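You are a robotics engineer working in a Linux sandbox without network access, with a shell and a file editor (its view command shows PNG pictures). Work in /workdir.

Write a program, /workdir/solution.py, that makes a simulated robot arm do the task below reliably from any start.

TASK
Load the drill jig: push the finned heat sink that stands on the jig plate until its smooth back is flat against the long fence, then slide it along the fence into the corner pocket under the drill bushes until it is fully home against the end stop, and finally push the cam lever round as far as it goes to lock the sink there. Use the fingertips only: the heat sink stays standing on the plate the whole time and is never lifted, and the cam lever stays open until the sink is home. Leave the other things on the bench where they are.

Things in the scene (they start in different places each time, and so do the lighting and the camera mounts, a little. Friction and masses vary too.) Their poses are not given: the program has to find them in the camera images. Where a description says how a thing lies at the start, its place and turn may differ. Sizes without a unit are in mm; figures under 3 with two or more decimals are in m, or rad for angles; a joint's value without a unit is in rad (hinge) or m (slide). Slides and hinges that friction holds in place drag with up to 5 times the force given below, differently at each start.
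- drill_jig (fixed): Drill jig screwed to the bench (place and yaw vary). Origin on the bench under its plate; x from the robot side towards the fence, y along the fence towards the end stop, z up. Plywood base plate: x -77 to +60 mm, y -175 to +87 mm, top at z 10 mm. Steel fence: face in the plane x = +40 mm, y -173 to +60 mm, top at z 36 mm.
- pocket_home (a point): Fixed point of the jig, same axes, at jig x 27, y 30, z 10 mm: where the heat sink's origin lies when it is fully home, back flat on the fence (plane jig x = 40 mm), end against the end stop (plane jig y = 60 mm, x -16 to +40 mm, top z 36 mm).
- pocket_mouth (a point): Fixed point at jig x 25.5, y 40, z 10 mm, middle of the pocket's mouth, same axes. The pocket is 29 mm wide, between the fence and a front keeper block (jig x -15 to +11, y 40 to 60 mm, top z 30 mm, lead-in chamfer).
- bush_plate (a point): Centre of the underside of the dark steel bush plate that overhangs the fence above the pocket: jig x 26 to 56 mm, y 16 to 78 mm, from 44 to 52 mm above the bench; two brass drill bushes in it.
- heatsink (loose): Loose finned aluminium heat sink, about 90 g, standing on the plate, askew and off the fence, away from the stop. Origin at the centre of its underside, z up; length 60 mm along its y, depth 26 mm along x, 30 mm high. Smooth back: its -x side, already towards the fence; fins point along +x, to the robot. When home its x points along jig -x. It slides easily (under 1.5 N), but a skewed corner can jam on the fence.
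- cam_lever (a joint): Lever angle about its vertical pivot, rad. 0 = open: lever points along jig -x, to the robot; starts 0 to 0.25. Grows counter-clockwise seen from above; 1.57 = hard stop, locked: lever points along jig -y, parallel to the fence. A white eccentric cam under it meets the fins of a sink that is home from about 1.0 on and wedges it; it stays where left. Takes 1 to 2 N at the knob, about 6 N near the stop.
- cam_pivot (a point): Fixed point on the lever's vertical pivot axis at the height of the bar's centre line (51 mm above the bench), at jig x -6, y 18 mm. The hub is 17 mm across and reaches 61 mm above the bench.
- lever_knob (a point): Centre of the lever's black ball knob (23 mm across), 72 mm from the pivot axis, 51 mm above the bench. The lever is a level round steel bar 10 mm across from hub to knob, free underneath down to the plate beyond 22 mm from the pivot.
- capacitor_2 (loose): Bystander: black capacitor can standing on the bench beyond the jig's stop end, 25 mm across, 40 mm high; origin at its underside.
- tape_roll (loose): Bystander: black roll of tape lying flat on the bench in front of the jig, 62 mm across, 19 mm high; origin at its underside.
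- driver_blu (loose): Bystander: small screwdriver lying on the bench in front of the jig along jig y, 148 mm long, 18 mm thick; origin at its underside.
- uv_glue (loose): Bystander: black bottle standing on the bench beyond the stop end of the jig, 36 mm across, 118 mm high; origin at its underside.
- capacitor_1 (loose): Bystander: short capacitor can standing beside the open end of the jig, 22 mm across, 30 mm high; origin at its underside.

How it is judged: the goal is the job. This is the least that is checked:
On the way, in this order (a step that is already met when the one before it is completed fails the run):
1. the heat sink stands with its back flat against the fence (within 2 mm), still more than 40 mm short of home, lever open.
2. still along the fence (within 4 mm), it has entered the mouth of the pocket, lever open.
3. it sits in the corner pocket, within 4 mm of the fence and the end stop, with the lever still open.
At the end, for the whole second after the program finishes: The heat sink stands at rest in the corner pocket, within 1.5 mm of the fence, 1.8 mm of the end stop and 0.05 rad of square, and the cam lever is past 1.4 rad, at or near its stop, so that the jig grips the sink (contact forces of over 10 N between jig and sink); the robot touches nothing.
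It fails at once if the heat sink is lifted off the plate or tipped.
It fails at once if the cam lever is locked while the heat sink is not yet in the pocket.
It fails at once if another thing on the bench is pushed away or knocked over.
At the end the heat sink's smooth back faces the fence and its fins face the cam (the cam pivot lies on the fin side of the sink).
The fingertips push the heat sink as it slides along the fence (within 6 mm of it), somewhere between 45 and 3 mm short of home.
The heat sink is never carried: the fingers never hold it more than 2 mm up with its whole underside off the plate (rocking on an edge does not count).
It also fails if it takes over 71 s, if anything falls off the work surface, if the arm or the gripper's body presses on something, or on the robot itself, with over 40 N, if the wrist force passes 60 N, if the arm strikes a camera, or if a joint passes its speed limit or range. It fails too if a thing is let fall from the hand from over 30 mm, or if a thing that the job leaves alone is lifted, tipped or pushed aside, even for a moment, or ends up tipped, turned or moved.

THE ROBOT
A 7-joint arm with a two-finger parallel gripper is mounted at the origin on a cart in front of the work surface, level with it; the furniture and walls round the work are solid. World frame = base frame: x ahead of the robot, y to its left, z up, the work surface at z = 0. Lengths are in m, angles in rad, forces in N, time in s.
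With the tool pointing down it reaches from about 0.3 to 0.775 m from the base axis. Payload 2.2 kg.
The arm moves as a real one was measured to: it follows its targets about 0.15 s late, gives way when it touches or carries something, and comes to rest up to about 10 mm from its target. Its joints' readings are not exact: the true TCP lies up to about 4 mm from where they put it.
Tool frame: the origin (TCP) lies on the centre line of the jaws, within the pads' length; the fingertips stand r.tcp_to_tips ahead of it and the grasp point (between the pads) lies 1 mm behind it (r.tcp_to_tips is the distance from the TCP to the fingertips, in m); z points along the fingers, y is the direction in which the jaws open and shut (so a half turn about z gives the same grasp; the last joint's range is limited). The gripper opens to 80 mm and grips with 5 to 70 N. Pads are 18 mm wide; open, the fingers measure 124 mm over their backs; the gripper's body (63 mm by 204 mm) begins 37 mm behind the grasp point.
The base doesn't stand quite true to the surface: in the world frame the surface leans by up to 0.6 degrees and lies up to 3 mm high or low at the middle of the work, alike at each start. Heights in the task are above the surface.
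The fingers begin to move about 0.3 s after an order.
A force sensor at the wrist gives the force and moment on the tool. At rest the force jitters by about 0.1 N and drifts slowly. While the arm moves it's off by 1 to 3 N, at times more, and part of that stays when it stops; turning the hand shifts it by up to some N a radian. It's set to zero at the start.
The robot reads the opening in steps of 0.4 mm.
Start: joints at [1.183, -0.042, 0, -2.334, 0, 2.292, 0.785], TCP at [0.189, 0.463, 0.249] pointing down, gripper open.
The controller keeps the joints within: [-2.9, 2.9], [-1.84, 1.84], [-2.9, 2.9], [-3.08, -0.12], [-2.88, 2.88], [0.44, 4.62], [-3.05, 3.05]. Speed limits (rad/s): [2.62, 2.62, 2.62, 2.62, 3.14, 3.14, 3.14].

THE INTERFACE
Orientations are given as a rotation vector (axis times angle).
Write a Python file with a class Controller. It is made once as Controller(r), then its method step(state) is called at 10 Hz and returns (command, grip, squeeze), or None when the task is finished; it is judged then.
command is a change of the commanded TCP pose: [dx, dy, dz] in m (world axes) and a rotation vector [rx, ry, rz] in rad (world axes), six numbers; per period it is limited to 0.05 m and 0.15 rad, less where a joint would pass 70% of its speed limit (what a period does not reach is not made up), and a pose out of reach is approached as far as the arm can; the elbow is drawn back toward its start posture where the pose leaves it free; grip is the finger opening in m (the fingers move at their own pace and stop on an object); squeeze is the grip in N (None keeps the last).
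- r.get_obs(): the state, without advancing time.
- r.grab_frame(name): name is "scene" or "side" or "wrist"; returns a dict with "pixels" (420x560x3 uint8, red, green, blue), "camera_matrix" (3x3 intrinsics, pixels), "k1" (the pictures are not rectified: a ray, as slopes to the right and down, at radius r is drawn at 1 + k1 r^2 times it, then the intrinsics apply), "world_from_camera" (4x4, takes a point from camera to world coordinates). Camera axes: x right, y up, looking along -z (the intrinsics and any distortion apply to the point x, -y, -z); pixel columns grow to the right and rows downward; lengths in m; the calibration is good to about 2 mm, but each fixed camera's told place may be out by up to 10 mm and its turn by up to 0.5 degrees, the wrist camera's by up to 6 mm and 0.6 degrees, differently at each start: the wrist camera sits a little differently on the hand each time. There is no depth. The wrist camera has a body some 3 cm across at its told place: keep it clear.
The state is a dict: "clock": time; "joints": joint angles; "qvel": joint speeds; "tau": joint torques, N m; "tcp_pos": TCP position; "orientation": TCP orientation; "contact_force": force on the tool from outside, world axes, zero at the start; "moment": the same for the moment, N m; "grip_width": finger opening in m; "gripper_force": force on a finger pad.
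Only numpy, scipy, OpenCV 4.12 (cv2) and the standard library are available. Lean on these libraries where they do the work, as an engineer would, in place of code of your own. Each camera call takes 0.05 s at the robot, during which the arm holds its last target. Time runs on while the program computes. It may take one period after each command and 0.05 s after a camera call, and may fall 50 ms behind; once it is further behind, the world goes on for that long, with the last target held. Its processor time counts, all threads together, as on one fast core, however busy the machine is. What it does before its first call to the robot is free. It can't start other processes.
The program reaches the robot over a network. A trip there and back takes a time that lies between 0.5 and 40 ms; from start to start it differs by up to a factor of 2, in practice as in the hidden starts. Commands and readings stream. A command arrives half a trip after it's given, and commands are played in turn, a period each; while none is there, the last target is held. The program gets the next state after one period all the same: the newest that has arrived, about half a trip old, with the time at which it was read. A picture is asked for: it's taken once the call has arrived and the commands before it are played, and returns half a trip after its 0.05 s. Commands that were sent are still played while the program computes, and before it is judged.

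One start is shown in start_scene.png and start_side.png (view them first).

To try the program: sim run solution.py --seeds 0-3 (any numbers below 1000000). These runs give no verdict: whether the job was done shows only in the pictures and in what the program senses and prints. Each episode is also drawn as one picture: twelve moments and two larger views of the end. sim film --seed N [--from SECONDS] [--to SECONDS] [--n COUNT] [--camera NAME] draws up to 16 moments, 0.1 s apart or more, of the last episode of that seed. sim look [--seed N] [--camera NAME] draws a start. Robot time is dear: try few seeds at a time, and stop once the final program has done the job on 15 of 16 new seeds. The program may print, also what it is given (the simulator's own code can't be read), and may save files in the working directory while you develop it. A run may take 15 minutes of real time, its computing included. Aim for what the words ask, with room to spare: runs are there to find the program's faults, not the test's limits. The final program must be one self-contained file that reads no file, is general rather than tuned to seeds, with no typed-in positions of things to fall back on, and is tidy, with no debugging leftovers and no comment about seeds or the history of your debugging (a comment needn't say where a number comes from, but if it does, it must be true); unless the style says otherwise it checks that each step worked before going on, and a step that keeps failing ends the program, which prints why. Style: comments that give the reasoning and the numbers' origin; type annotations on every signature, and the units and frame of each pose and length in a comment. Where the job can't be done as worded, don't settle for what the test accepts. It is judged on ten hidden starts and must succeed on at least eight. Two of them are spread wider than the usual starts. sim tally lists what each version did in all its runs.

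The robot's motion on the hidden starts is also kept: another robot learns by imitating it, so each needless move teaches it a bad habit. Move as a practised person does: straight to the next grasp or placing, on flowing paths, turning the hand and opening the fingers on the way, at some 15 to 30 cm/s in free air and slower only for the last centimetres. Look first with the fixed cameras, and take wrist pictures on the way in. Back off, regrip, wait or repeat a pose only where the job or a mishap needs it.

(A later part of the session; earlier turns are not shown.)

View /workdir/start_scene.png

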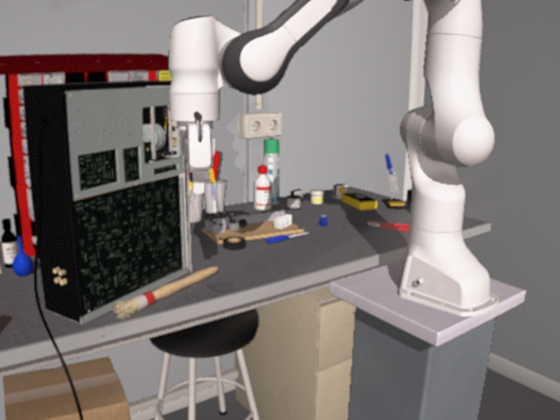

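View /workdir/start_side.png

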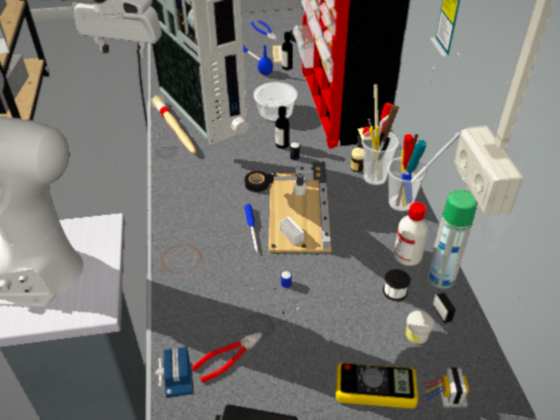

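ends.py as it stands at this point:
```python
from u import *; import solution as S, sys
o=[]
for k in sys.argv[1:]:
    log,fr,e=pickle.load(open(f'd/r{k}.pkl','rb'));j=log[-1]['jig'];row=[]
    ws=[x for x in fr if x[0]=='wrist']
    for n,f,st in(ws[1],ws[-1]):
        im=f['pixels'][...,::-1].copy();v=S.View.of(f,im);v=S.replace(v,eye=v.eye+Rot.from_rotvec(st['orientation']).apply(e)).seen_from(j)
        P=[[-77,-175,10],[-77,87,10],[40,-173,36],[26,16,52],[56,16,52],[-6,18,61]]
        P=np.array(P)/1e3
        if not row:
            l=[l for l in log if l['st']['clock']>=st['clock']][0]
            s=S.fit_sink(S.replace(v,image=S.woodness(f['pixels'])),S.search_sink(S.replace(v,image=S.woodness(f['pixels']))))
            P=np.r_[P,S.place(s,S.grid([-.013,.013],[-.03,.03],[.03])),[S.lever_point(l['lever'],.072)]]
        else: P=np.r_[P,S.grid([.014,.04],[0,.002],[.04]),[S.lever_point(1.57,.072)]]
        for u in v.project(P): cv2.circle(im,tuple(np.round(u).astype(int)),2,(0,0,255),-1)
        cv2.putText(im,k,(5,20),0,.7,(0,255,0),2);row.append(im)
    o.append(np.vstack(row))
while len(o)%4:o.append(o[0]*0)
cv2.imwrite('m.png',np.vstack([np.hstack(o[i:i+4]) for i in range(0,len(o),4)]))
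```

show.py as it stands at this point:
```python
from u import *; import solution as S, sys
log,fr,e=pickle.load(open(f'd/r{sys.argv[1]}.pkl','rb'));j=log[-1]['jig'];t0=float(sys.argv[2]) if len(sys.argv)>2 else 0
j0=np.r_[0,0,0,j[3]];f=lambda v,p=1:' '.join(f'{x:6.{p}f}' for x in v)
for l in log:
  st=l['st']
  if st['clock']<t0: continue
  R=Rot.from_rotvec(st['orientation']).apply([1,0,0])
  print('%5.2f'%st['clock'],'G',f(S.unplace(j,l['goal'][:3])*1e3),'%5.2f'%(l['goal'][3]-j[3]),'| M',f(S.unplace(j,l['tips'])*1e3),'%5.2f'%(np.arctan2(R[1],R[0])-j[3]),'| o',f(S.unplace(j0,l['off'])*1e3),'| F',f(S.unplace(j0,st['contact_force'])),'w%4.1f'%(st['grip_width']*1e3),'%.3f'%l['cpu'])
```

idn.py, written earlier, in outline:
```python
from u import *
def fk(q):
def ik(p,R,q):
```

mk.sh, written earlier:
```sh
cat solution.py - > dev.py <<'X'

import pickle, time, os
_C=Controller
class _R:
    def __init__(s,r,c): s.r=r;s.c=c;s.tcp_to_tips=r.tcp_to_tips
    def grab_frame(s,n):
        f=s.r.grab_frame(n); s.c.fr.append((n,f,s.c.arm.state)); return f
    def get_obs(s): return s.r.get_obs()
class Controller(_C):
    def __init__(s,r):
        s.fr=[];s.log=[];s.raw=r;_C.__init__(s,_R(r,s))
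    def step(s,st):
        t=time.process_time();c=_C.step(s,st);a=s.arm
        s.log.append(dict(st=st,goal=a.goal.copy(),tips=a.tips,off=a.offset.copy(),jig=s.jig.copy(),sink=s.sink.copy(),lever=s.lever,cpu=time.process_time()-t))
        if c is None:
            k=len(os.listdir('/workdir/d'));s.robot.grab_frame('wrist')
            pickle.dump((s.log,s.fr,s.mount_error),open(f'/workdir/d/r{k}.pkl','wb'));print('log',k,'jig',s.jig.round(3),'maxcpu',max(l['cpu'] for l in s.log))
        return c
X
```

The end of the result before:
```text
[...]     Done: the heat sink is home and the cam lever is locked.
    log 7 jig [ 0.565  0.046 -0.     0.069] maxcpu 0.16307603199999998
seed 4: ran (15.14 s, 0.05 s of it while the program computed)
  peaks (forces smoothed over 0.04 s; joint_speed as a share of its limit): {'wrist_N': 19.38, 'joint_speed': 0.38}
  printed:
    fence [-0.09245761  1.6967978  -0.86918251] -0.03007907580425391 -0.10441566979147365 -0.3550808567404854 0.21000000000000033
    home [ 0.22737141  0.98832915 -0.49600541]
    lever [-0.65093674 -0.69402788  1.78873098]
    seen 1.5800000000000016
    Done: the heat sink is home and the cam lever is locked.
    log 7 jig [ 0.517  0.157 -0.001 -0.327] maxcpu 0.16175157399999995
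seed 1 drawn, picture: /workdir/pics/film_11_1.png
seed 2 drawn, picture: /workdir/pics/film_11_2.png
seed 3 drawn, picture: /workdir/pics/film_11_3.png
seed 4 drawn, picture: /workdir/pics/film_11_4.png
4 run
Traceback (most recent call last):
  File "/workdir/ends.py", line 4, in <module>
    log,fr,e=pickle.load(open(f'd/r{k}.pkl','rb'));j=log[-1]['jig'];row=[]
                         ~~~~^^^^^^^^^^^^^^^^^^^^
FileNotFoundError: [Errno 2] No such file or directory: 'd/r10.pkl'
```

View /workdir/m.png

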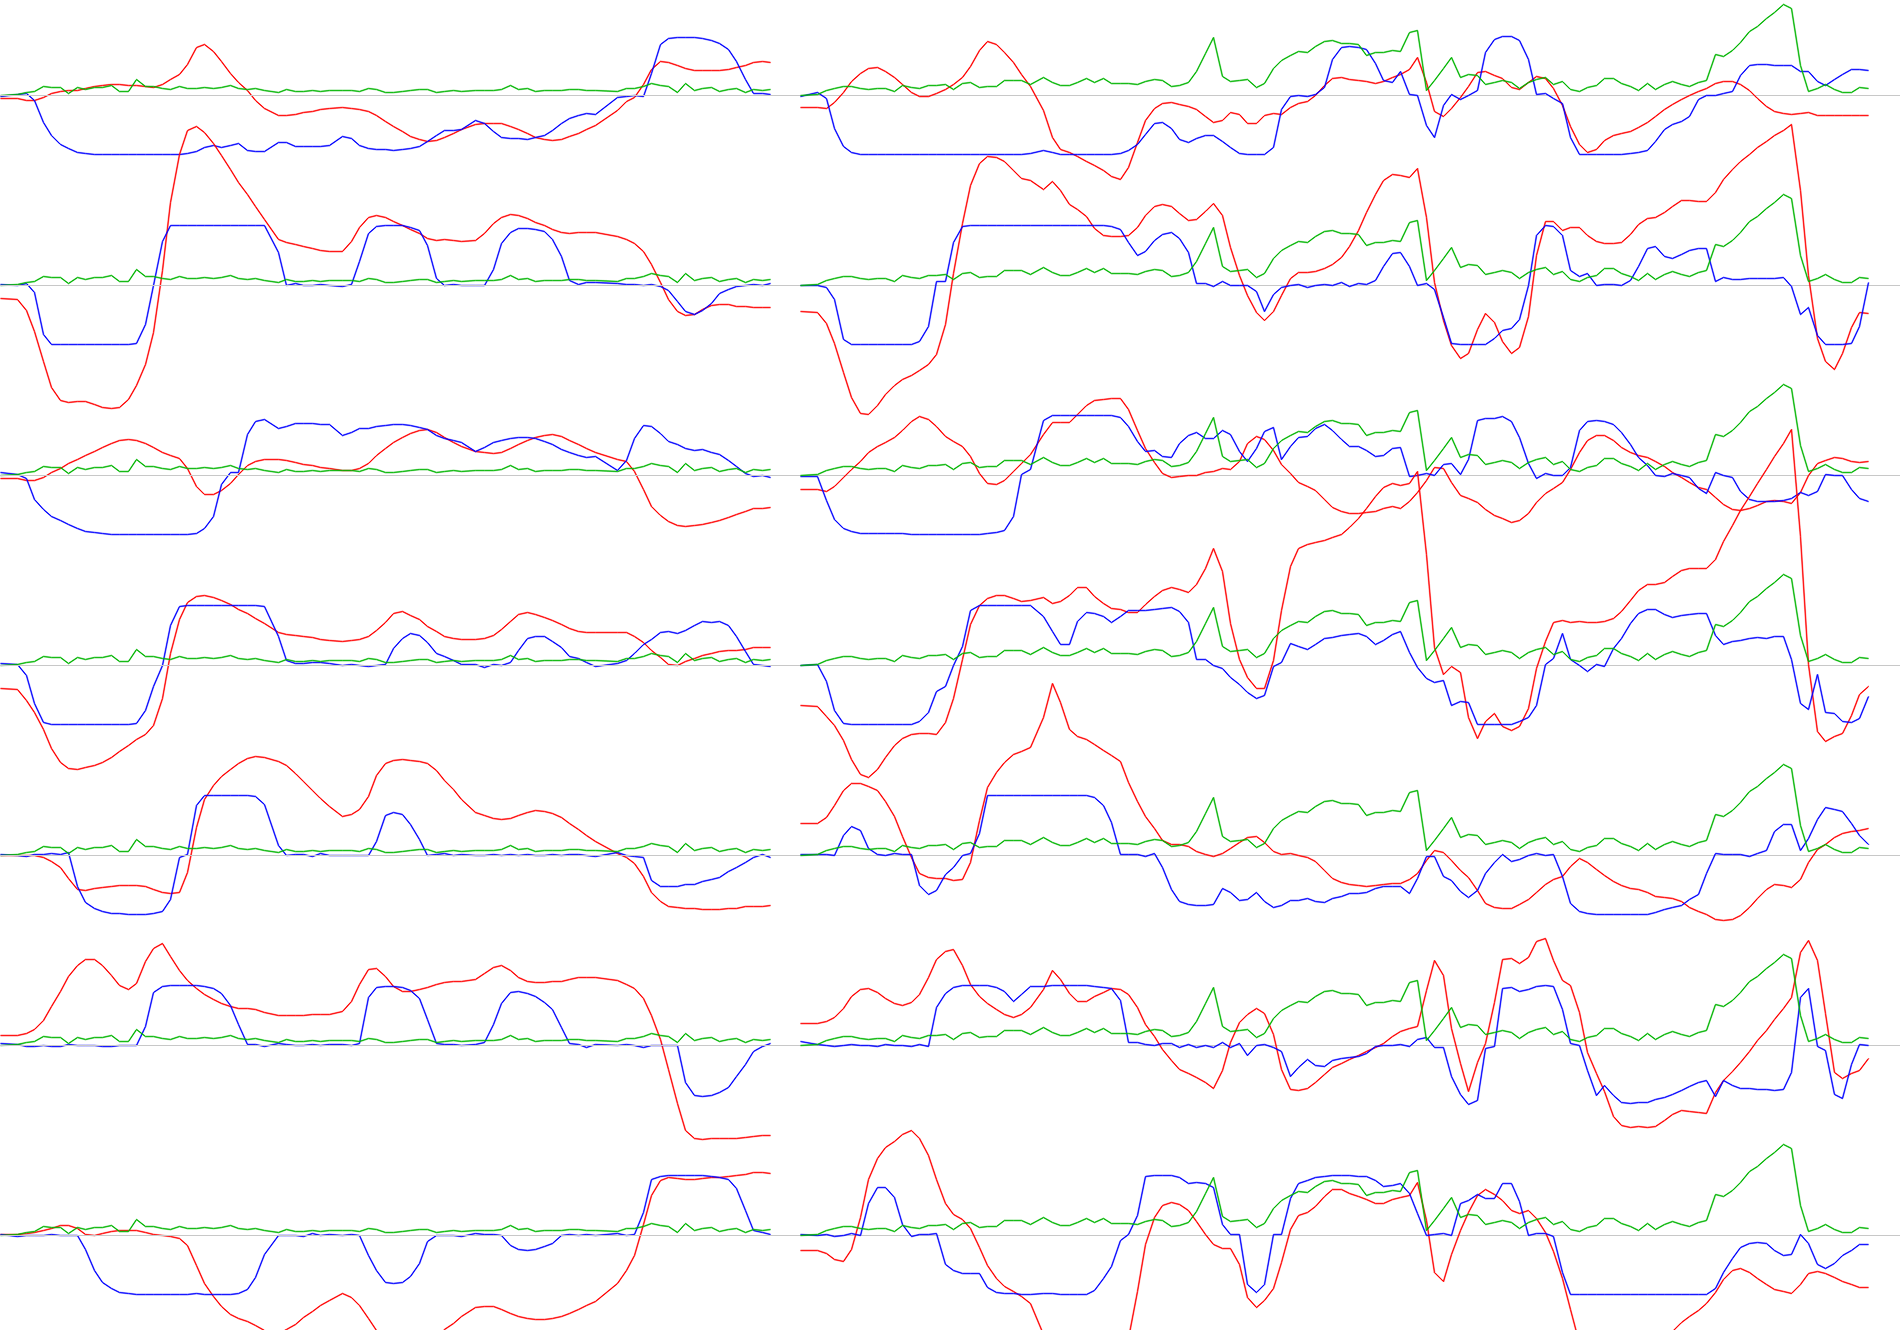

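```bash
cd /workdir; sed -i "s/k=len(os.listdir('\/workdir\/d'));/k='%03d%03d'%(s.jig[0]*1e3,abs(s.jig[1])*1e3);/" mk.sh; python3 ends.py 6 7 8 9; python3 show.py 8 2.4
```

View /workdir/m.png

```text
 2.42 G  -44.5  -79.1  149.3  0.02 | M  -79.2  -38.2  182.5  0.10 | o   -1.9   -5.8    1.8 | F   -1.7    1.0    0.5 w21.9 0.000
 2.52 G  -41.6  -88.5  133.8  0.01 | M  -63.7  -54.8  173.2  0.06 | o   -2.3   -5.9    1.8 | F    0.1   -1.2    1.7 w21.9 0.001
 2.62 G  -44.1  -97.6  120.8  0.01 | M  -53.0  -69.7  159.4  0.03 | o   -2.9   -6.1    1.4 | F   -0.0   -0.1    0.7 w21.9 0.106
 2.78 G  -46.5 -106.7  107.8  0.00 | M  -45.0  -85.4  131.5  0.01 | o   -3.4   -5.1   -0.1 | F   -0.1   -0.2   -2.9 w21.9 0.001
 2.88 G  -49.0 -115.8   94.9  0.00 | M  -44.3  -89.2  120.1  0.01 | o   -3.4   -2.7   -0.7 | F   -1.1    1.1   -0.7 w21.9 0.000
 2.98 G  -50.9 -123.1   81.8 -0.00 | M  -46.2  -95.9  110.4  0.01 | o   -3.6   -1.2   -1.5 | F   -0.5    0.2    0.2 w21.9 0.001
 3.08 G  -51.9 -126.6   69.5 -0.00 | M  -49.3 -107.0  100.5  0.00 | o   -4.3   -1.4   -2.3 | F   -0.3    0.2    0.0 w21.9 0.000
 3.18 G  -52.2 -127.6   58.6 -0.00 | M  -52.5 -118.8   89.4 -0.00 | o   -5.3   -2.4   -2.6 | F   -0.5   -1.6    0.3 w21.9 0.000
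 3.28 G  -52.2 -127.6   48.6 -0.00 | M  -55.0 -126.2   77.6 -0.01 | o   -6.3   -3.2   -2.7 | F   -0.6   -1.6   -1.0 w21.9 0.000
 3.38 G  -52.2 -127.6   38.6 -0.00 | M  -55.4 -127.1   66.4 -0.00 | o   -7.1   -2.9   -2.8 | F   -1.5   -1.0    0.3 w21.9 0.000
 3.48 G  -52.2 -127.6   29.2 -0.00 | M  -52.8 -124.7   56.5 -0.00 | o   -6.8   -1.6   -2.6 | F   -0.8    0.4    0.1 w21.9 0.000
 3.58 G  -49.8 -127.6   24.2 -0.00 | M  -50.5 -122.9   46.6 -0.00 | o   -6.0   -0.3   -2.4 | F   -0.0    0.0    0.2 w21.9 0.000
 3.68 G  -44.9 -127.7   24.0 -0.00 | M  -49.9 -123.7   36.4 -0.00 | o   -5.4    0.5   -2.5 | F   -1.2   -1.5    0.6 w21.9 0.000
 3.78 G  -42.0 -127.7   24.0  0.00 | M  -49.6 -125.9   27.7 -0.00 | o   -5.2    0.5   -2.9 | F   -1.7    0.4   -0.2 w21.9 0.000
 3.88 G  -35.2 -127.7   24.0  0.00 | M  -45.9 -127.8   24.1 -0.01 | o   -4.6    0.1   -3.1 | F   -1.3    0.2   -0.1 w21.9 0.002
 3.98 G  -27.2 -127.7   24.0  0.00 | M  -39.1 -128.8   25.2 -0.01 | o   -2.7   -0.2   -2.4 | F    0.3    0.1   -0.4 w21.9 0.000
 4.08 G  -19.2 -127.7   24.0  0.00 | M  -33.6 -127.9   27.2 -0.00 | o   -1.2   -0.1   -1.4 | F   -0.4   -1.3   -0.3 w21.9 0.000
 4.18 G  -11.2 -127.7   24.0  0.00 | M  -28.0 -126.4   28.5  0.00 | o   -0.3    0.5   -0.2 | F   -2.0    0.3    0.4 w21.9 0.001
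 4.28 G   -3.2 -127.7   24.0  0.00 | M  -22.1 -125.5   28.3  0.00 | o    0.1    1.1    0.8 | F   -0.0    0.3    0.2 w21.9 0.000
 4.38 G    2.2 -127.7   24.0  0.00 | M  -15.8 -125.7   27.1  0.00 | o    0.2    1.6    1.3 | F   -1.7   -0.2   -0.0 w21.9 0.000
 4.48 G    4.7 -127.7   24.0  0.00 | M   -8.8 -126.5   25.9  0.00 | o    0.2    1.7    1.6 | F   -1.6    0.4    0.9 w21.9 0.002
 4.58 G    7.2 -127.7   24.0  0.00 | M   -2.1 -127.3   24.7  0.00 | o    0.2    1.7    1.6 | F   -0.7   -0.2    0.4 w21.9 0.001
 4.68 G    9.7 -127.7   24.0  0.00 | M    2.8 -127.9   23.6  0.00 | o    0.2    1.7    1.6 | F   -0.7   -0.7    0.7 w21.9 0.000
 4.78 G   12.2 -127.7   24.0  0.00 | M    5.2 -128.1   22.6  0.00 | o    0.2    1.7    1.6 | F   -5.7   -0.2    5.0 w21.9 0.000
 4.88 G   14.7 -127.7   24.0  0.00 | M    5.0 -128.1   22.9  0.00 | o    0.2    1.7    1.6 | F   -4.7   -0.4    1.2 w21.9 0.000
 4.98 G    2.0 -128.1   23.3  0.00 | M    5.1 -128.1   23.0  0.00 | o    0.2    1.7    1.6 | F   -7.0   -0.6    1.2 w21.9 0.002
 5.08 G   -4.2 -130.6   23.9 -0.00 | M    5.0 -128.1   23.0  0.00 | o    0.2    1.7    1.6 | F   -7.5   -0.0    2.2 w21.9 0.001
 5.18 G   -4.9 -138.3   24.0  0.00 | M    4.0 -128.3   22.0  0.00 | o    0.2    1.7    1.6 | F    0.5   -0.7   -0.3 w21.9 0.000
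 5.28 G   -4.9 -151.4   24.0  0.00 | M   -1.1 -129.9   19.2 -0.01 | o    0.2    1.7    1.6 | F   -0.5    0.3   -0.2 w21.9 0.000
 5.38 G   -4.9 -166.2   24.0  0.00 | M   -6.2 -135.1   18.2 -0.01 | o    0.2    1.7    1.6 | F   -1.8    1.5   -1.5 w16.6 0.000
 5.48 G   -3.9 -176.1   24.0  0.00 | M   -5.8 -146.8   19.7 -0.01 | o   -0.3   -0.0   -0.2 | F   -1.3    1.3   -0.5 w 7.2 0.000
 5.58 G    3.5 -180.7   24.0  0.00 | M   -5.3 -162.1   22.1 -0.01 | o   -0.2   -2.0   -0.2 | F   -1.9    1.3    0.9 w 1.1 0.000
 5.68 G   11.6 -180.7   24.0  0.00 | M   -5.2 -175.6   24.2 -0.01 | o   -0.4   -3.9    0.3 | F   -0.0   -1.8   -0.6 w 0.4 0.001
 5.78 G   18.5 -179.5   24.0  0.00 | M   -2.0 -181.8   25.9 -0.01 | o   -0.7   -4.8    1.0 | F   -1.2   -1.4    0.5 w 0.4 0.000
 5.88 G   20.0 -174.3   24.0  0.00 | M    5.3 -179.9   27.0 -0.00 | o   -0.7   -3.9    1.8 | F   -0.1   -2.5    0.2 w 0.4 0.000
 5.98 G   20.0 -169.1   24.0  0.00 | M   13.9 -174.7   26.6  0.00 | o   -0.3   -1.7    2.3 | F    0.1   -0.0    0.1 w 0.4 0.000
 6.08 G   20.1 -162.5   24.0  0.00 | M   19.6 -170.4   24.5  0.00 | o    0.2    0.1    2.0 | F   -0.5   -0.6    0.2 w 0.4 0.000
 6.18 G   20.2 -154.5   24.0  0.00 | M   19.4 -166.7   22.0  0.00 | o   -0.2    1.3    1.1 | F   -0.7    0.1   -0.1 w 0.4 0.000
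 6.28 G   20.4 -146.5   24.0  0.00 | M   18.8 -163.3   20.8 -0.00 | o   -0.7    1.8    0.2 | F   -0.7   -1.3   -0.1 w 0.4 0.000
 6.38 G   20.5 -138.5   24.0  0.00 | M   19.0 -157.9   20.4 -0.00 | o   -0.9    2.2   -0.6 | F   -1.0   -0.7   -0.9 w 0.4 0.000
 6.48 G   20.6 -130.5   24.0  0.00 | M   19.7 -150.1   21.2 -0.00 | o   -0.9    2.8   -1.1 | F   -0.0    0.0    0.3 w 0.4 0.000
 6.58 G   20.7 -122.5   24.0  0.00 | M   20.4 -141.5   22.6 -0.00 | o   -0.8    3.6   -1.2 | F    0.2   -1.1   -0.8 w 0.4 0.000
 6.68 G   20.9 -114.5   24.0  0.00 | M   20.6 -133.5   23.7 -0.00 | o   -0.8    4.3   -1.1 | F   -0.7   -0.1   -1.2 w 0.4 0.000
 6.78 G   21.0 -106.5   24.0  0.00 | M   20.4 -126.3   24.2 -0.00 | o   -0.9    4.7   -1.0 | F    0.0   -0.5   -0.7 w 0.4 0.000
 6.88 G   21.1  -98.5   24.0  0.00 | M   20.2 -119.4   24.1 -0.00 | o   -1.1    4.7   -1.0 | F   -0.1   -1.1    1.1 w 0.4 0.001
 6.98 G   21.2  -90.5   24.0  0.00 | M   20.2 -112.3   24.1 -0.00 | o   -1.3    4.7   -1.0 | F   -0.1   -1.2    0.7 w 0.4 0.000
 7.08 G   21.3  -82.5   24.0  0.00 | M   20.4 -104.5   24.1 -0.00 | o   -1.4    4.6   -1.0 | F   -0.6   -0.3    0.5 w 0.4 0.000
 7.18 G   21.5  -74.5   24.0  0.00 | M   20.7  -96.3   24.1 -0.00 | o   -1.5    4.7   -1.0 | F   -0.3   -0.8    0.2 w 0.4 0.000
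 7.28 G   21.6  -66.5   24.0  0.00 | M   20.8  -88.1   24.0 -0.00 | o   -1.6    4.9   -1.0 | F   -1.0   -1.2    1.1 w 0.4 0.001
 7.38 G   21.7  -58.5   24.0  0.00 | M   20.9  -80.1   24.0 -0.00 | o   -1.7    4.9   -1.0 | F   -1.2   -0.5   -0.1 w 0.4 0.000
 7.48 G   21.8  -50.5   24.0  0.00 | M   21.0  -72.4   24.0 -0.00 | o   -1.8    4.9   -1.0 | F   -0.4   -1.0   -0.1 w 0.4 0.000
 7.58 G   22.0  -43.0   24.0  0.00 | M   21.1  -64.6   24.0 -0.00 | o   -2.0    4.9   -1.0 | F   -0.2   -1.1    0.8 w 0.4 0.001
 7.68 G   22.0  -37.0   24.0  0.00 | M   21.2  -56.7   24.0 -0.00 | o   -2.1    4.8   -1.0 | F   -0.5   -1.6    0.2 w 0.4 0.001
 7.78 G   22.0  -32.0   24.0  0.00 | M   21.4  -48.9   24.0  0.00 | o   -2.2    4.8   -1.0 | F   -1.9   -0.3   -0.8 w 0.4 0.000
 7.88 G   22.0  -27.0   24.0  0.00 | M   21.6  -41.8   24.1  0.00 | o   -2.2    4.8   -1.0 | F   -1.3   -1.3    0.2 w 0.4 0.001
 7.98 G   22.0  -22.0   24.0  0.00 | M   21.6  -36.4   24.1  0.00 | o   -2.3    4.6   -1.0 | F   -1.0   -0.1    0.3 w 0.4 0.000
 8.08 G   22.0  -17.8   24.0  0.00 | M   21.7  -32.0   24.1  0.00 | o   -2.4    4.2   -0.9 | F   -0.9   -0.1    0.3 w 0.4 0.000
 8.18 G   22.0  -15.3   24.0  0.00 | M   21.7  -27.5   24.2  0.00 | o   -2.5    3.7   -0.9 | F   -0.6   -1.4    0.2 w 0.4 0.001
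 8.28 G   22.0  -12.8   24.0  0.00 | M   21.7  -22.7   24.4  0.00 | o   -2.5    3.7   -0.9 | F   -0.9   -0.3   -0.2 w 0.4 0.000
 8.38 G   22.0  -10.3   24.0  0.00 | M   21.7  -18.4   24.5  0.00 | o   -2.5    3.7   -0.9 | F   -0.6   -0.4   -0.1 w 0.4 0.000
 8.48 G   22.0   -7.8   24.0  0.00 | M   21.6  -15.7   24.5 -0.00 | o   -2.5    3.7   -0.9 | F   -0.0   -0.8   -0.3 w 0.4 0.001
 8.58 G   22.0   -5.3   24.0  0.00 | M   21.5  -13.8   24.6 -0.00 | o   -2.5    3.7   -0.9 | F   -0.4   -0.8   -0.9 w 0.4 0.000
 8.68 G   22.0   -2.8   24.0  0.00 | M   21.4  -11.7   24.6 -0.00 | o   -2.5    3.7   -0.9 | F   -0.3   -0.5   -0.2 w 0.4 0.001
 8.78 G   22.0   -0.3   24.0  0.00 | M   21.3  -10.3   24.6 -0.00 | o   -2.5    3.7   -0.9 | F   -1.4   -3.7    1.4 w 0.4 0.000
 8.88 G   22.0    2.2   24.0  0.00 | M   21.3  -10.3   24.6 -0.00 | o   -2.5    3.7   -0.9 | F   -1.9   -4.7    2.1 w 0.4 0.000
 8.98 G   21.3  -13.3   24.6  0.00 | M   21.3  -10.2   24.6 -0.00 | o   -2.5    3.7   -0.9 | F   -2.3   -6.4    2.8 w 0.4 0.005
 9.08 G   21.3  -18.1   27.9  0.00 | M   21.2  -10.2   24.6 -0.00 | o   -2.5    3.7   -0.9 | F   -2.4   -7.6    2.8 w 0.4 0.000
 9.18 G   21.3  -18.2   36.0  0.00 | M   21.3  -11.6   24.6 -0.00 | o   -2.5    3.7   -0.9 | F    0.0    0.4   -0.9 w 0.4 0.000
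 9.28 G   21.3  -18.2   49.9  0.00 | M   22.2  -17.2   25.5 -0.00 | o   -2.5    3.7   -0.9 | F   -0.4   -0.8   -0.8 w 0.4 0.000
 9.38 G   19.8  -17.2   64.6  0.00 | M   24.3  -23.1   29.9 -0.01 | o   -2.5    3.7   -0.9 | F   -0.9   -1.4   -0.3 w 0.4 0.000
 9.48 G   12.1  -11.9   75.2  0.01 | M   26.7  -23.8   39.8 -0.01 | o   -0.3    1.4   -1.1 | F   -0.6   -0.3   -1.7 w 0.4 0.000
 9.58 G    0.4   -4.0   78.0  0.01 | M   28.4  -21.4   54.8 -0.00 | o    1.9    0.9   -0.6 | F    1.0   -1.7   -1.0 w 0.4 0.000
 9.68 G  -14.2    6.0   78.0  0.02 | M   25.1  -16.6   69.9  0.00 | o    3.8    1.1    0.6 | F    1.7   -2.2    0.3 w 0.4 0.000
 9.78 G  -33.6   19.3   78.0  0.04 | M   13.0   -7.7   78.0  0.01 | o    4.2    2.0    1.4 | F   -0.7   -1.9    0.8 w 0.4 0.001
 9.88 G  -52.0   31.9   78.0  0.05 | M   -5.9    3.2   77.5  0.02 | o    2.6    3.4    0.7 | F   -0.2   -0.3   -0.2 w 0.4 0.000
 9.98 G  -65.4   41.0   78.0  0.06 | M  -25.7   14.6   73.4  0.03 | o    0.7    4.5   -1.1 | F   -1.4   -0.3    0.7 w 0.4 0.002
10.08 G  -75.2   47.8   75.1  0.07 | M  -44.5   26.3   70.6  0.04 | o   -0.8    5.2   -3.2 | F   -1.3   -0.5   -0.2 w 0.4 0.000
10.18 G  -80.2   51.2   64.7  0.07 | M  -59.7   36.2   71.7  0.06 | o   -1.7    5.6   -4.4 | F   -2.0   -0.8   -0.9 w 0.4 0.001
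10.28 G  -80.5   51.4   52.5  0.07 | M  -70.8   42.8   74.8  0.06 | o   -2.3    5.4   -4.1 | F   -0.7   -0.3    0.5 w 0.4 0.000
10.38 G  -80.5   50.6   44.5  0.07 | M  -78.7   45.9   73.3  0.07 | o   -2.9    4.5   -3.0 | F   -1.0    0.7    0.8 w 0.4 0.001
10.48 G  -80.1   44.9   42.0  0.07 | M  -83.1   46.0   65.5  0.07 | o   -3.9    3.0   -1.8 | F   -1.9   -0.5    0.2 w 0.4 0.000
10.58 G  -79.7   40.0   42.0  0.07 | M  -84.0   45.8   54.8  0.07 | o   -4.7    1.8   -1.1 | F   -0.2   -0.6   -0.4 w 0.4 0.000
10.68 G  -80.5   35.8   42.0  0.12 | M  -82.6   45.0   45.1  0.07 | o   -5.0    1.3   -1.6 | F   -0.4    0.7   -1.4 w 0.4 0.000
10.78 G  -81.9   28.8   42.0  0.21 | M  -80.2   41.1   40.2  0.07 | o   -4.7    0.8   -2.5 | F   -0.7   -0.3   -0.9 w 0.4 0.000
10.88 G  -82.6   20.2   42.0  0.32 | M  -79.9   39.1   39.9  0.09 | o   -4.6    1.2   -2.9 | F   -5.6    3.0    2.9 w 0.4 0.000
10.98 G  -82.4   11.6   42.0  0.44 | M  -80.9   38.1   40.2  0.14 | o   -4.7    3.0   -3.3 | F   -3.5    5.9   -1.3 w 0.4 0.000
11.08 G  -81.2    3.1   42.0  0.55 | M  -82.3   32.7   40.2  0.23 | o   -4.9    4.7   -3.7 | F   -5.2    5.2   -0.6 w 0.4 0.001
11.18 G  -79.0   -5.2   42.0  0.66 | M  -82.7   22.1   40.3  0.33 | o   -4.9    5.2   -4.1 | F   -4.5    4.5   -2.3 w 0.4 0.002
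11.28 G  -75.9  -13.3   42.0  0.77 | M  -80.8    9.4   41.7  0.43 | o   -4.4    4.5   -3.9 | F   -4.2    5.3   -1.8 w 0.4 0.000
11.38 G  -72.0  -20.9   42.0  0.89 | M  -78.0   -1.4   43.6  0.55 | o   -3.6    3.6   -3.2 | F   -2.5    2.5   -2.7 w 0.4 0.000
11.48 G  -67.2  -28.1   42.0  1.00 | M  -75.6   -9.1   44.5  0.66 | o   -3.0    3.3   -2.5 | F   -2.6    5.0   -1.7 w 0.4 0.001
11.58 G  -61.6  -34.6   42.0  1.11 | M  -73.3  -15.3   44.4  0.77 | o   -2.8    3.6   -2.0 | F   -2.6    3.5   -1.1 w 0.4 0.000
11.68 G  -55.4  -40.5   42.0  1.22 | M  -70.1  -21.5   44.5  0.88 | o   -2.9    4.0   -1.4 | F   -4.0    4.3   -1.0 w 0.4 0.000
11.78 G  -50.1  -44.7   42.0  1.31 | M  -65.7  -28.2   44.6  1.00 | o   -3.0    4.4   -0.8 | F   -3.3    4.6    0.7 w 0.4 0.001
11.88 G  -46.4  -47.1   42.0  1.37 | M  -60.1  -34.6   44.6  1.11 | o   -3.0    4.7   -0.2 | F   -3.1    3.5    1.0 w 0.4 0.000
11.98 G  -43.0  -49.3   42.0  1.42 | M  -54.8  -39.8   44.5  1.21 | o   -3.2    5.0    0.4 | F   -5.2    5.9    3.9 w 0.4 0.000
12.08 G  -40.6  -51.3   42.0  1.49 | M  -51.3  -43.1   44.6  1.29 | o   -3.8    5.5    1.0 | F   -6.1    5.6    4.1 w 0.4 0.000
12.18 G  -38.4  -53.3   42.0  1.55 | M  -48.9  -45.5   44.6  1.36 | o   -4.8    6.1    1.6 | F   -5.9    3.7    3.9 w 0.4 0.000
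12.28 G  -35.2  -54.0   42.0  1.57 | M  -46.5  -47.7   44.6  1.42 | o   -5.8    6.5    2.2 | F   -7.8    3.9    4.9 w 0.4 0.000
12.38 G  -32.7  -54.0   42.0  1.57 | M  -43.8  -49.8   44.5  1.48 | o   -6.7    7.0    2.8 | F   -8.4    5.1    5.1 w 0.4 0.000
12.48 G  -30.2  -54.0   42.0  1.57 | M  -41.0  -51.3   44.5  1.53 | o   -6.7    7.0    2.8 | F   -8.2    3.0    5.2 w 0.4 0.000
12.58 G  -27.7  -54.0   42.0  1.57 | M  -37.9  -52.4   44.5  1.55 | o   -6.7    7.0    2.8 | F   -8.6    3.8    5.7 w 0.4 0.000
12.68 G  -25.2  -54.0   42.0  1.57 | M  -34.7  -53.0   44.5  1.56 | o   -6.7    7.0    2.8 | F   -9.1    4.3    7.1 w 0.4 0.000
12.78 G  -22.7  -54.0   42.0  1.57 | M  -34.3  -53.1   44.8  1.57 | o   -6.7    7.0    2.8 | F  -11.2    5.2    6.1 w 0.4 0.000
12.88 G  -20.2  -54.0   42.0  1.57 | M  -34.2  -53.2   44.8  1.57 | o   -6.7    7.0    2.8 | F  -14.0    5.2    8.5 w 0.4 0.000
12.98 G  -17.7  -54.0   42.0  1.57 | M  -34.1  -53.3   44.9  1.58 | o   -6.7    7.0    2.8 | F  -15.9    4.6    8.8 w 0.4 0.001
13.08 G  -37.2  -53.4   45.1  1.57 | M  -34.1  -53.4   45.1  1.58 | o   -6.7    7.0    2.8 | F  -17.5    5.1    9.2 w 0.4 0.002
13.18 G  -45.0  -53.4   45.5  1.57 | M  -34.1  -53.5   45.2  1.58 | o   -6.7    7.0    2.8 | F  -18.0    4.8    9.6 w 0.4 0.001
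13.28 G  -51.6  -53.4   51.7  1.57 | M  -34.9  -53.5   44.9  1.58 | o   -6.7    7.0    2.8 | F   -3.6    4.8    5.3 w 0.4 0.001
13.38 G  -52.1  -53.4   62.2  1.57 | M  -36.8  -55.9   43.3  1.58 | o   -6.7    7.0    2.8 | F    0.8    0.1   -0.6 w 0.4 0.000
13.48 G  -52.1  -53.4   72.9  1.57 | M  -42.0  -60.0   41.9  1.57 | o   -6.7    7.0    2.8 | F   -0.2   -0.4   -1.2 w 0.4 0.000
13.58 G  -52.1  -53.4   77.5  1.57 | M  -43.9  -61.1   47.9  1.57 | o   -3.9    3.9   -0.1 | F   -1.1   -0.8   -2.1 w 0.4 0.000
13.68 G  -52.1  -53.4   78.0  1.57 | M  -41.4  -61.7   60.8  1.57 | o   -0.8    1.8   -0.6 | F    1.0   -0.6   -0.2 w 0.4 0.000
13.78 G  -52.1  -53.4   78.0  1.57 | M  -41.6  -61.3   73.5  1.57 | o    1.5    0.2    0.5 | F    0.5   -0.9    0.9 w 0.4 0.001
13.88 G  -52.1  -53.4   78.0  1.57 | M  -45.5  -58.3   80.5  1.57 | o    2.3   -0.4    1.8 | F    0.0    0.5    0.9 w 0.4 0.001
13.98 G  -52.1  -53.4   78.0  1.57 | M  -51.2  -54.7   80.9  1.57 | o    1.6   -0.2    2.2 | F    0.1    0.6    0.5 w 0.4 0.000
14.08 G  -52.1  -53.4   78.0  1.57 | M  -55.5  -52.6   78.6  1.57 | o    1.6   -0.2    2.2 | F   -0.0    0.4   -0.3 w 0.4 0.015
```

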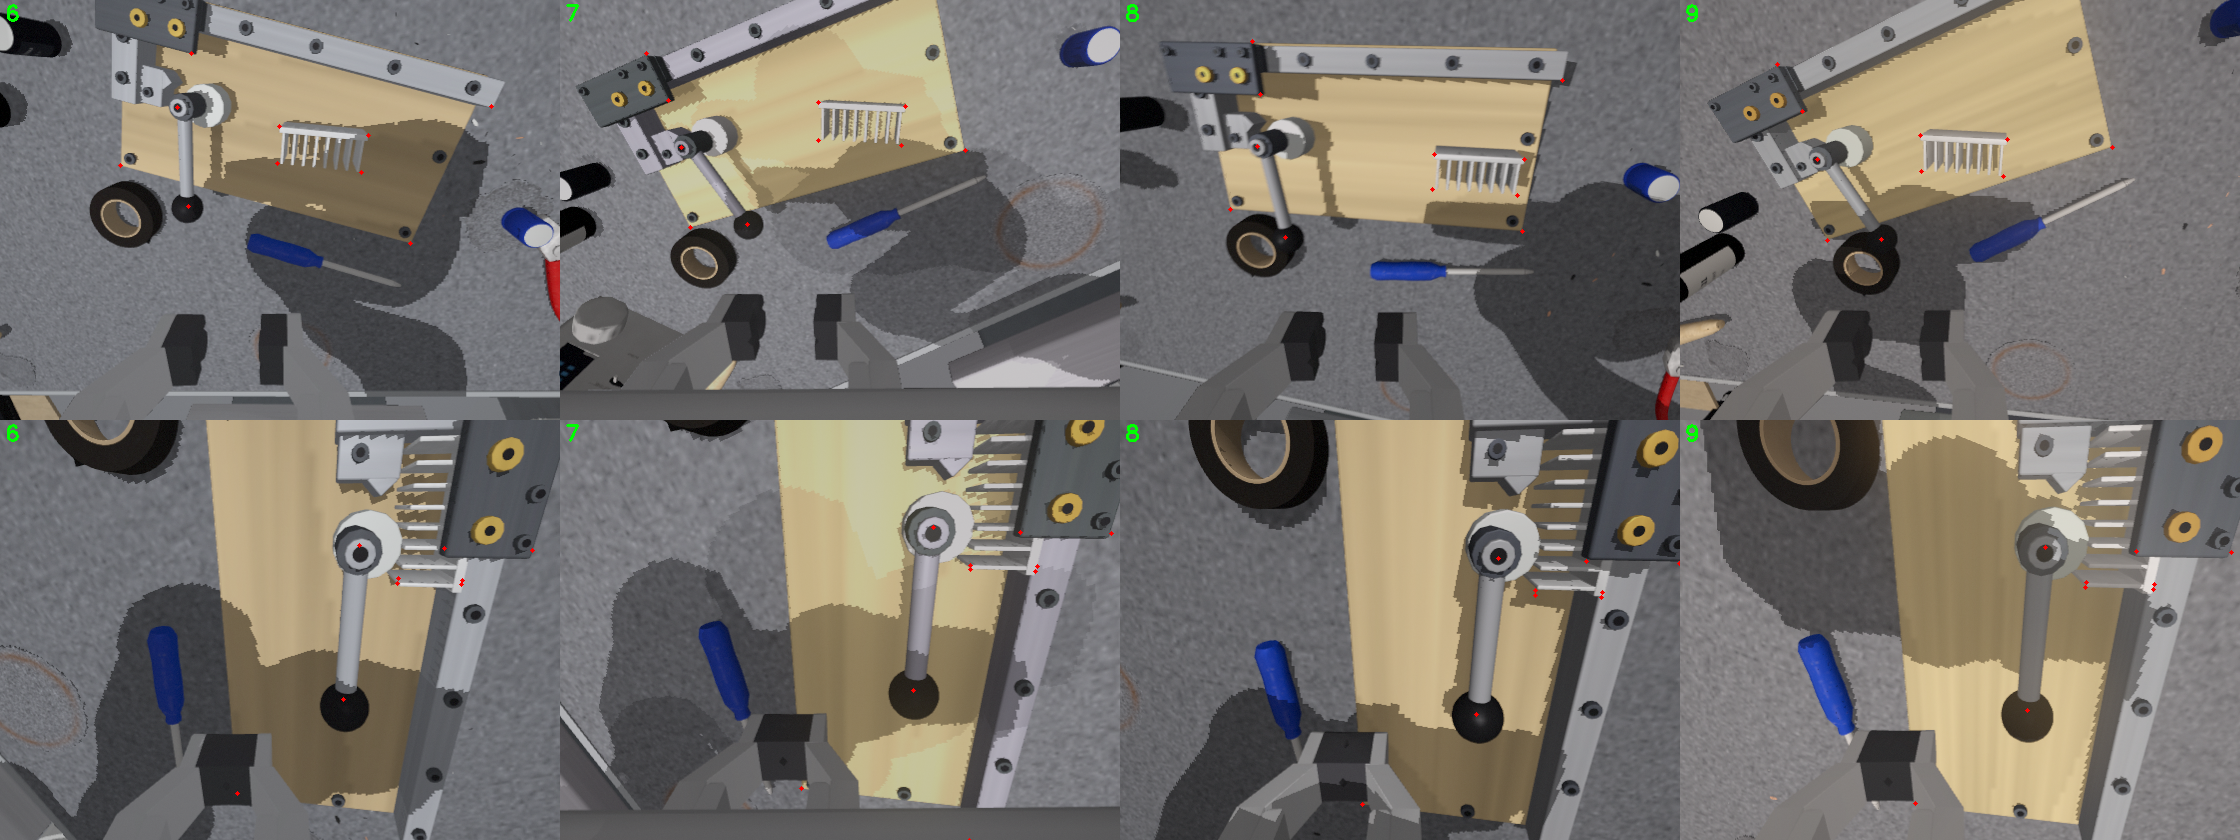

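```bash
cd /workdir; cat > idn3.py <<'E'
from idn import *
import sys
from scipy.optimize import least_squares
Kq=np.diag([40,30,50,25,35,25,10.]);Kx=np.diag([750,750,750,15,15,15.])
A=[];B=[];Cur=[]
for n in sys.argv[1:]:
    t,q,qd,qc,F,sts,Pl,Rl=load(n);log=pickle.load(open(f'd/{n}.pkl','rb'))[0]
    G=np.array([l['goal'] for l in log]);Rs=Rot.from_euler('xz',[[np.pi+min(.008*(i+1),.12),g[3]] for i,g in enumerate(G)])
    s=np.zeros(7);X=[np.zeros((6,14))]
    for k in range(1,len(t)):
        p,R,J=fk(q[k]);dq=np.linalg.pinv(J)@np.r_[G[k,:3]-G[k-1,:3],(Rs[k]*Rs[k-1].inv()).as_rotvec()];s=np.clip(s+dq/.003,-1,1)
        C=J@np.linalg.inv(J.T@Kx@J+Kq);X.append(np.c_[C*s,C*dq*10])
    X=np.array(X).reshape(len(t),-1);X=np.mean([np.stack([np.interp(t-d,t,x) for x in X.T],1) for d in(.2,.275,.35)],0).reshape(-1,6,14)
    ok=np.convolve(np.linalg.norm(F,axis=1)>4.7,np.ones(7),'same')==0
    for k in np.where(ok)[0][5:]:
        A.append(X[k]);B.append(-np.r_[sts[k]['tcp_pos']-Pl[k],(Rot.from_rotvec(sts[k]['orientation'])*Rot.from_matrix(Rl[k]).inv()).as_rotvec()])
A=np.array(A);B=np.array(B);W=np.array([1,1,1,.1,.1,.1])*1e3
rms=lambda x:np.sqrt(((A@x-B)**2).mean(0))*1e3
print(len(A),'raw',rms(np.zeros(14)),'cur',rms(np.r_[.5,1.4,.4,1,.7,.8,.35,np.zeros(7)]))
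for m in(np.r_[np.ones(7),np.zeros(7)],np.ones(14)):
    f=least_squares(lambda x:np.r_[((A@(x*m)-B)*W).ravel(),x*3],np.ones(14)*.5,bounds=(0,10));print((f.x*m).round(2),rms(f.x*m))
E
python3 idn3.py r6 r7 r8 r9
```

```text
343 raw [ 5.4179  3.2291  4.0589 15.5337 18.6906 16.8459] cur [3.5485 3.9229 2.0996 7.1837 7.4357 9.1096]
[0.   1.83 0.   0.66 0.99 1.11 0.39 0.   0.   0.   0.   0.   0.   0.  ] [3.164  3.2873 2.2369 7.498  7.2907 8.6314]
[0.   1.52 0.   0.72 0.75 0.86 0.18 0.   1.16 0.   0.   1.2  1.45 0.97] [3.045  3.2923 2.2574 7.336  5.6009 6.2738]
```

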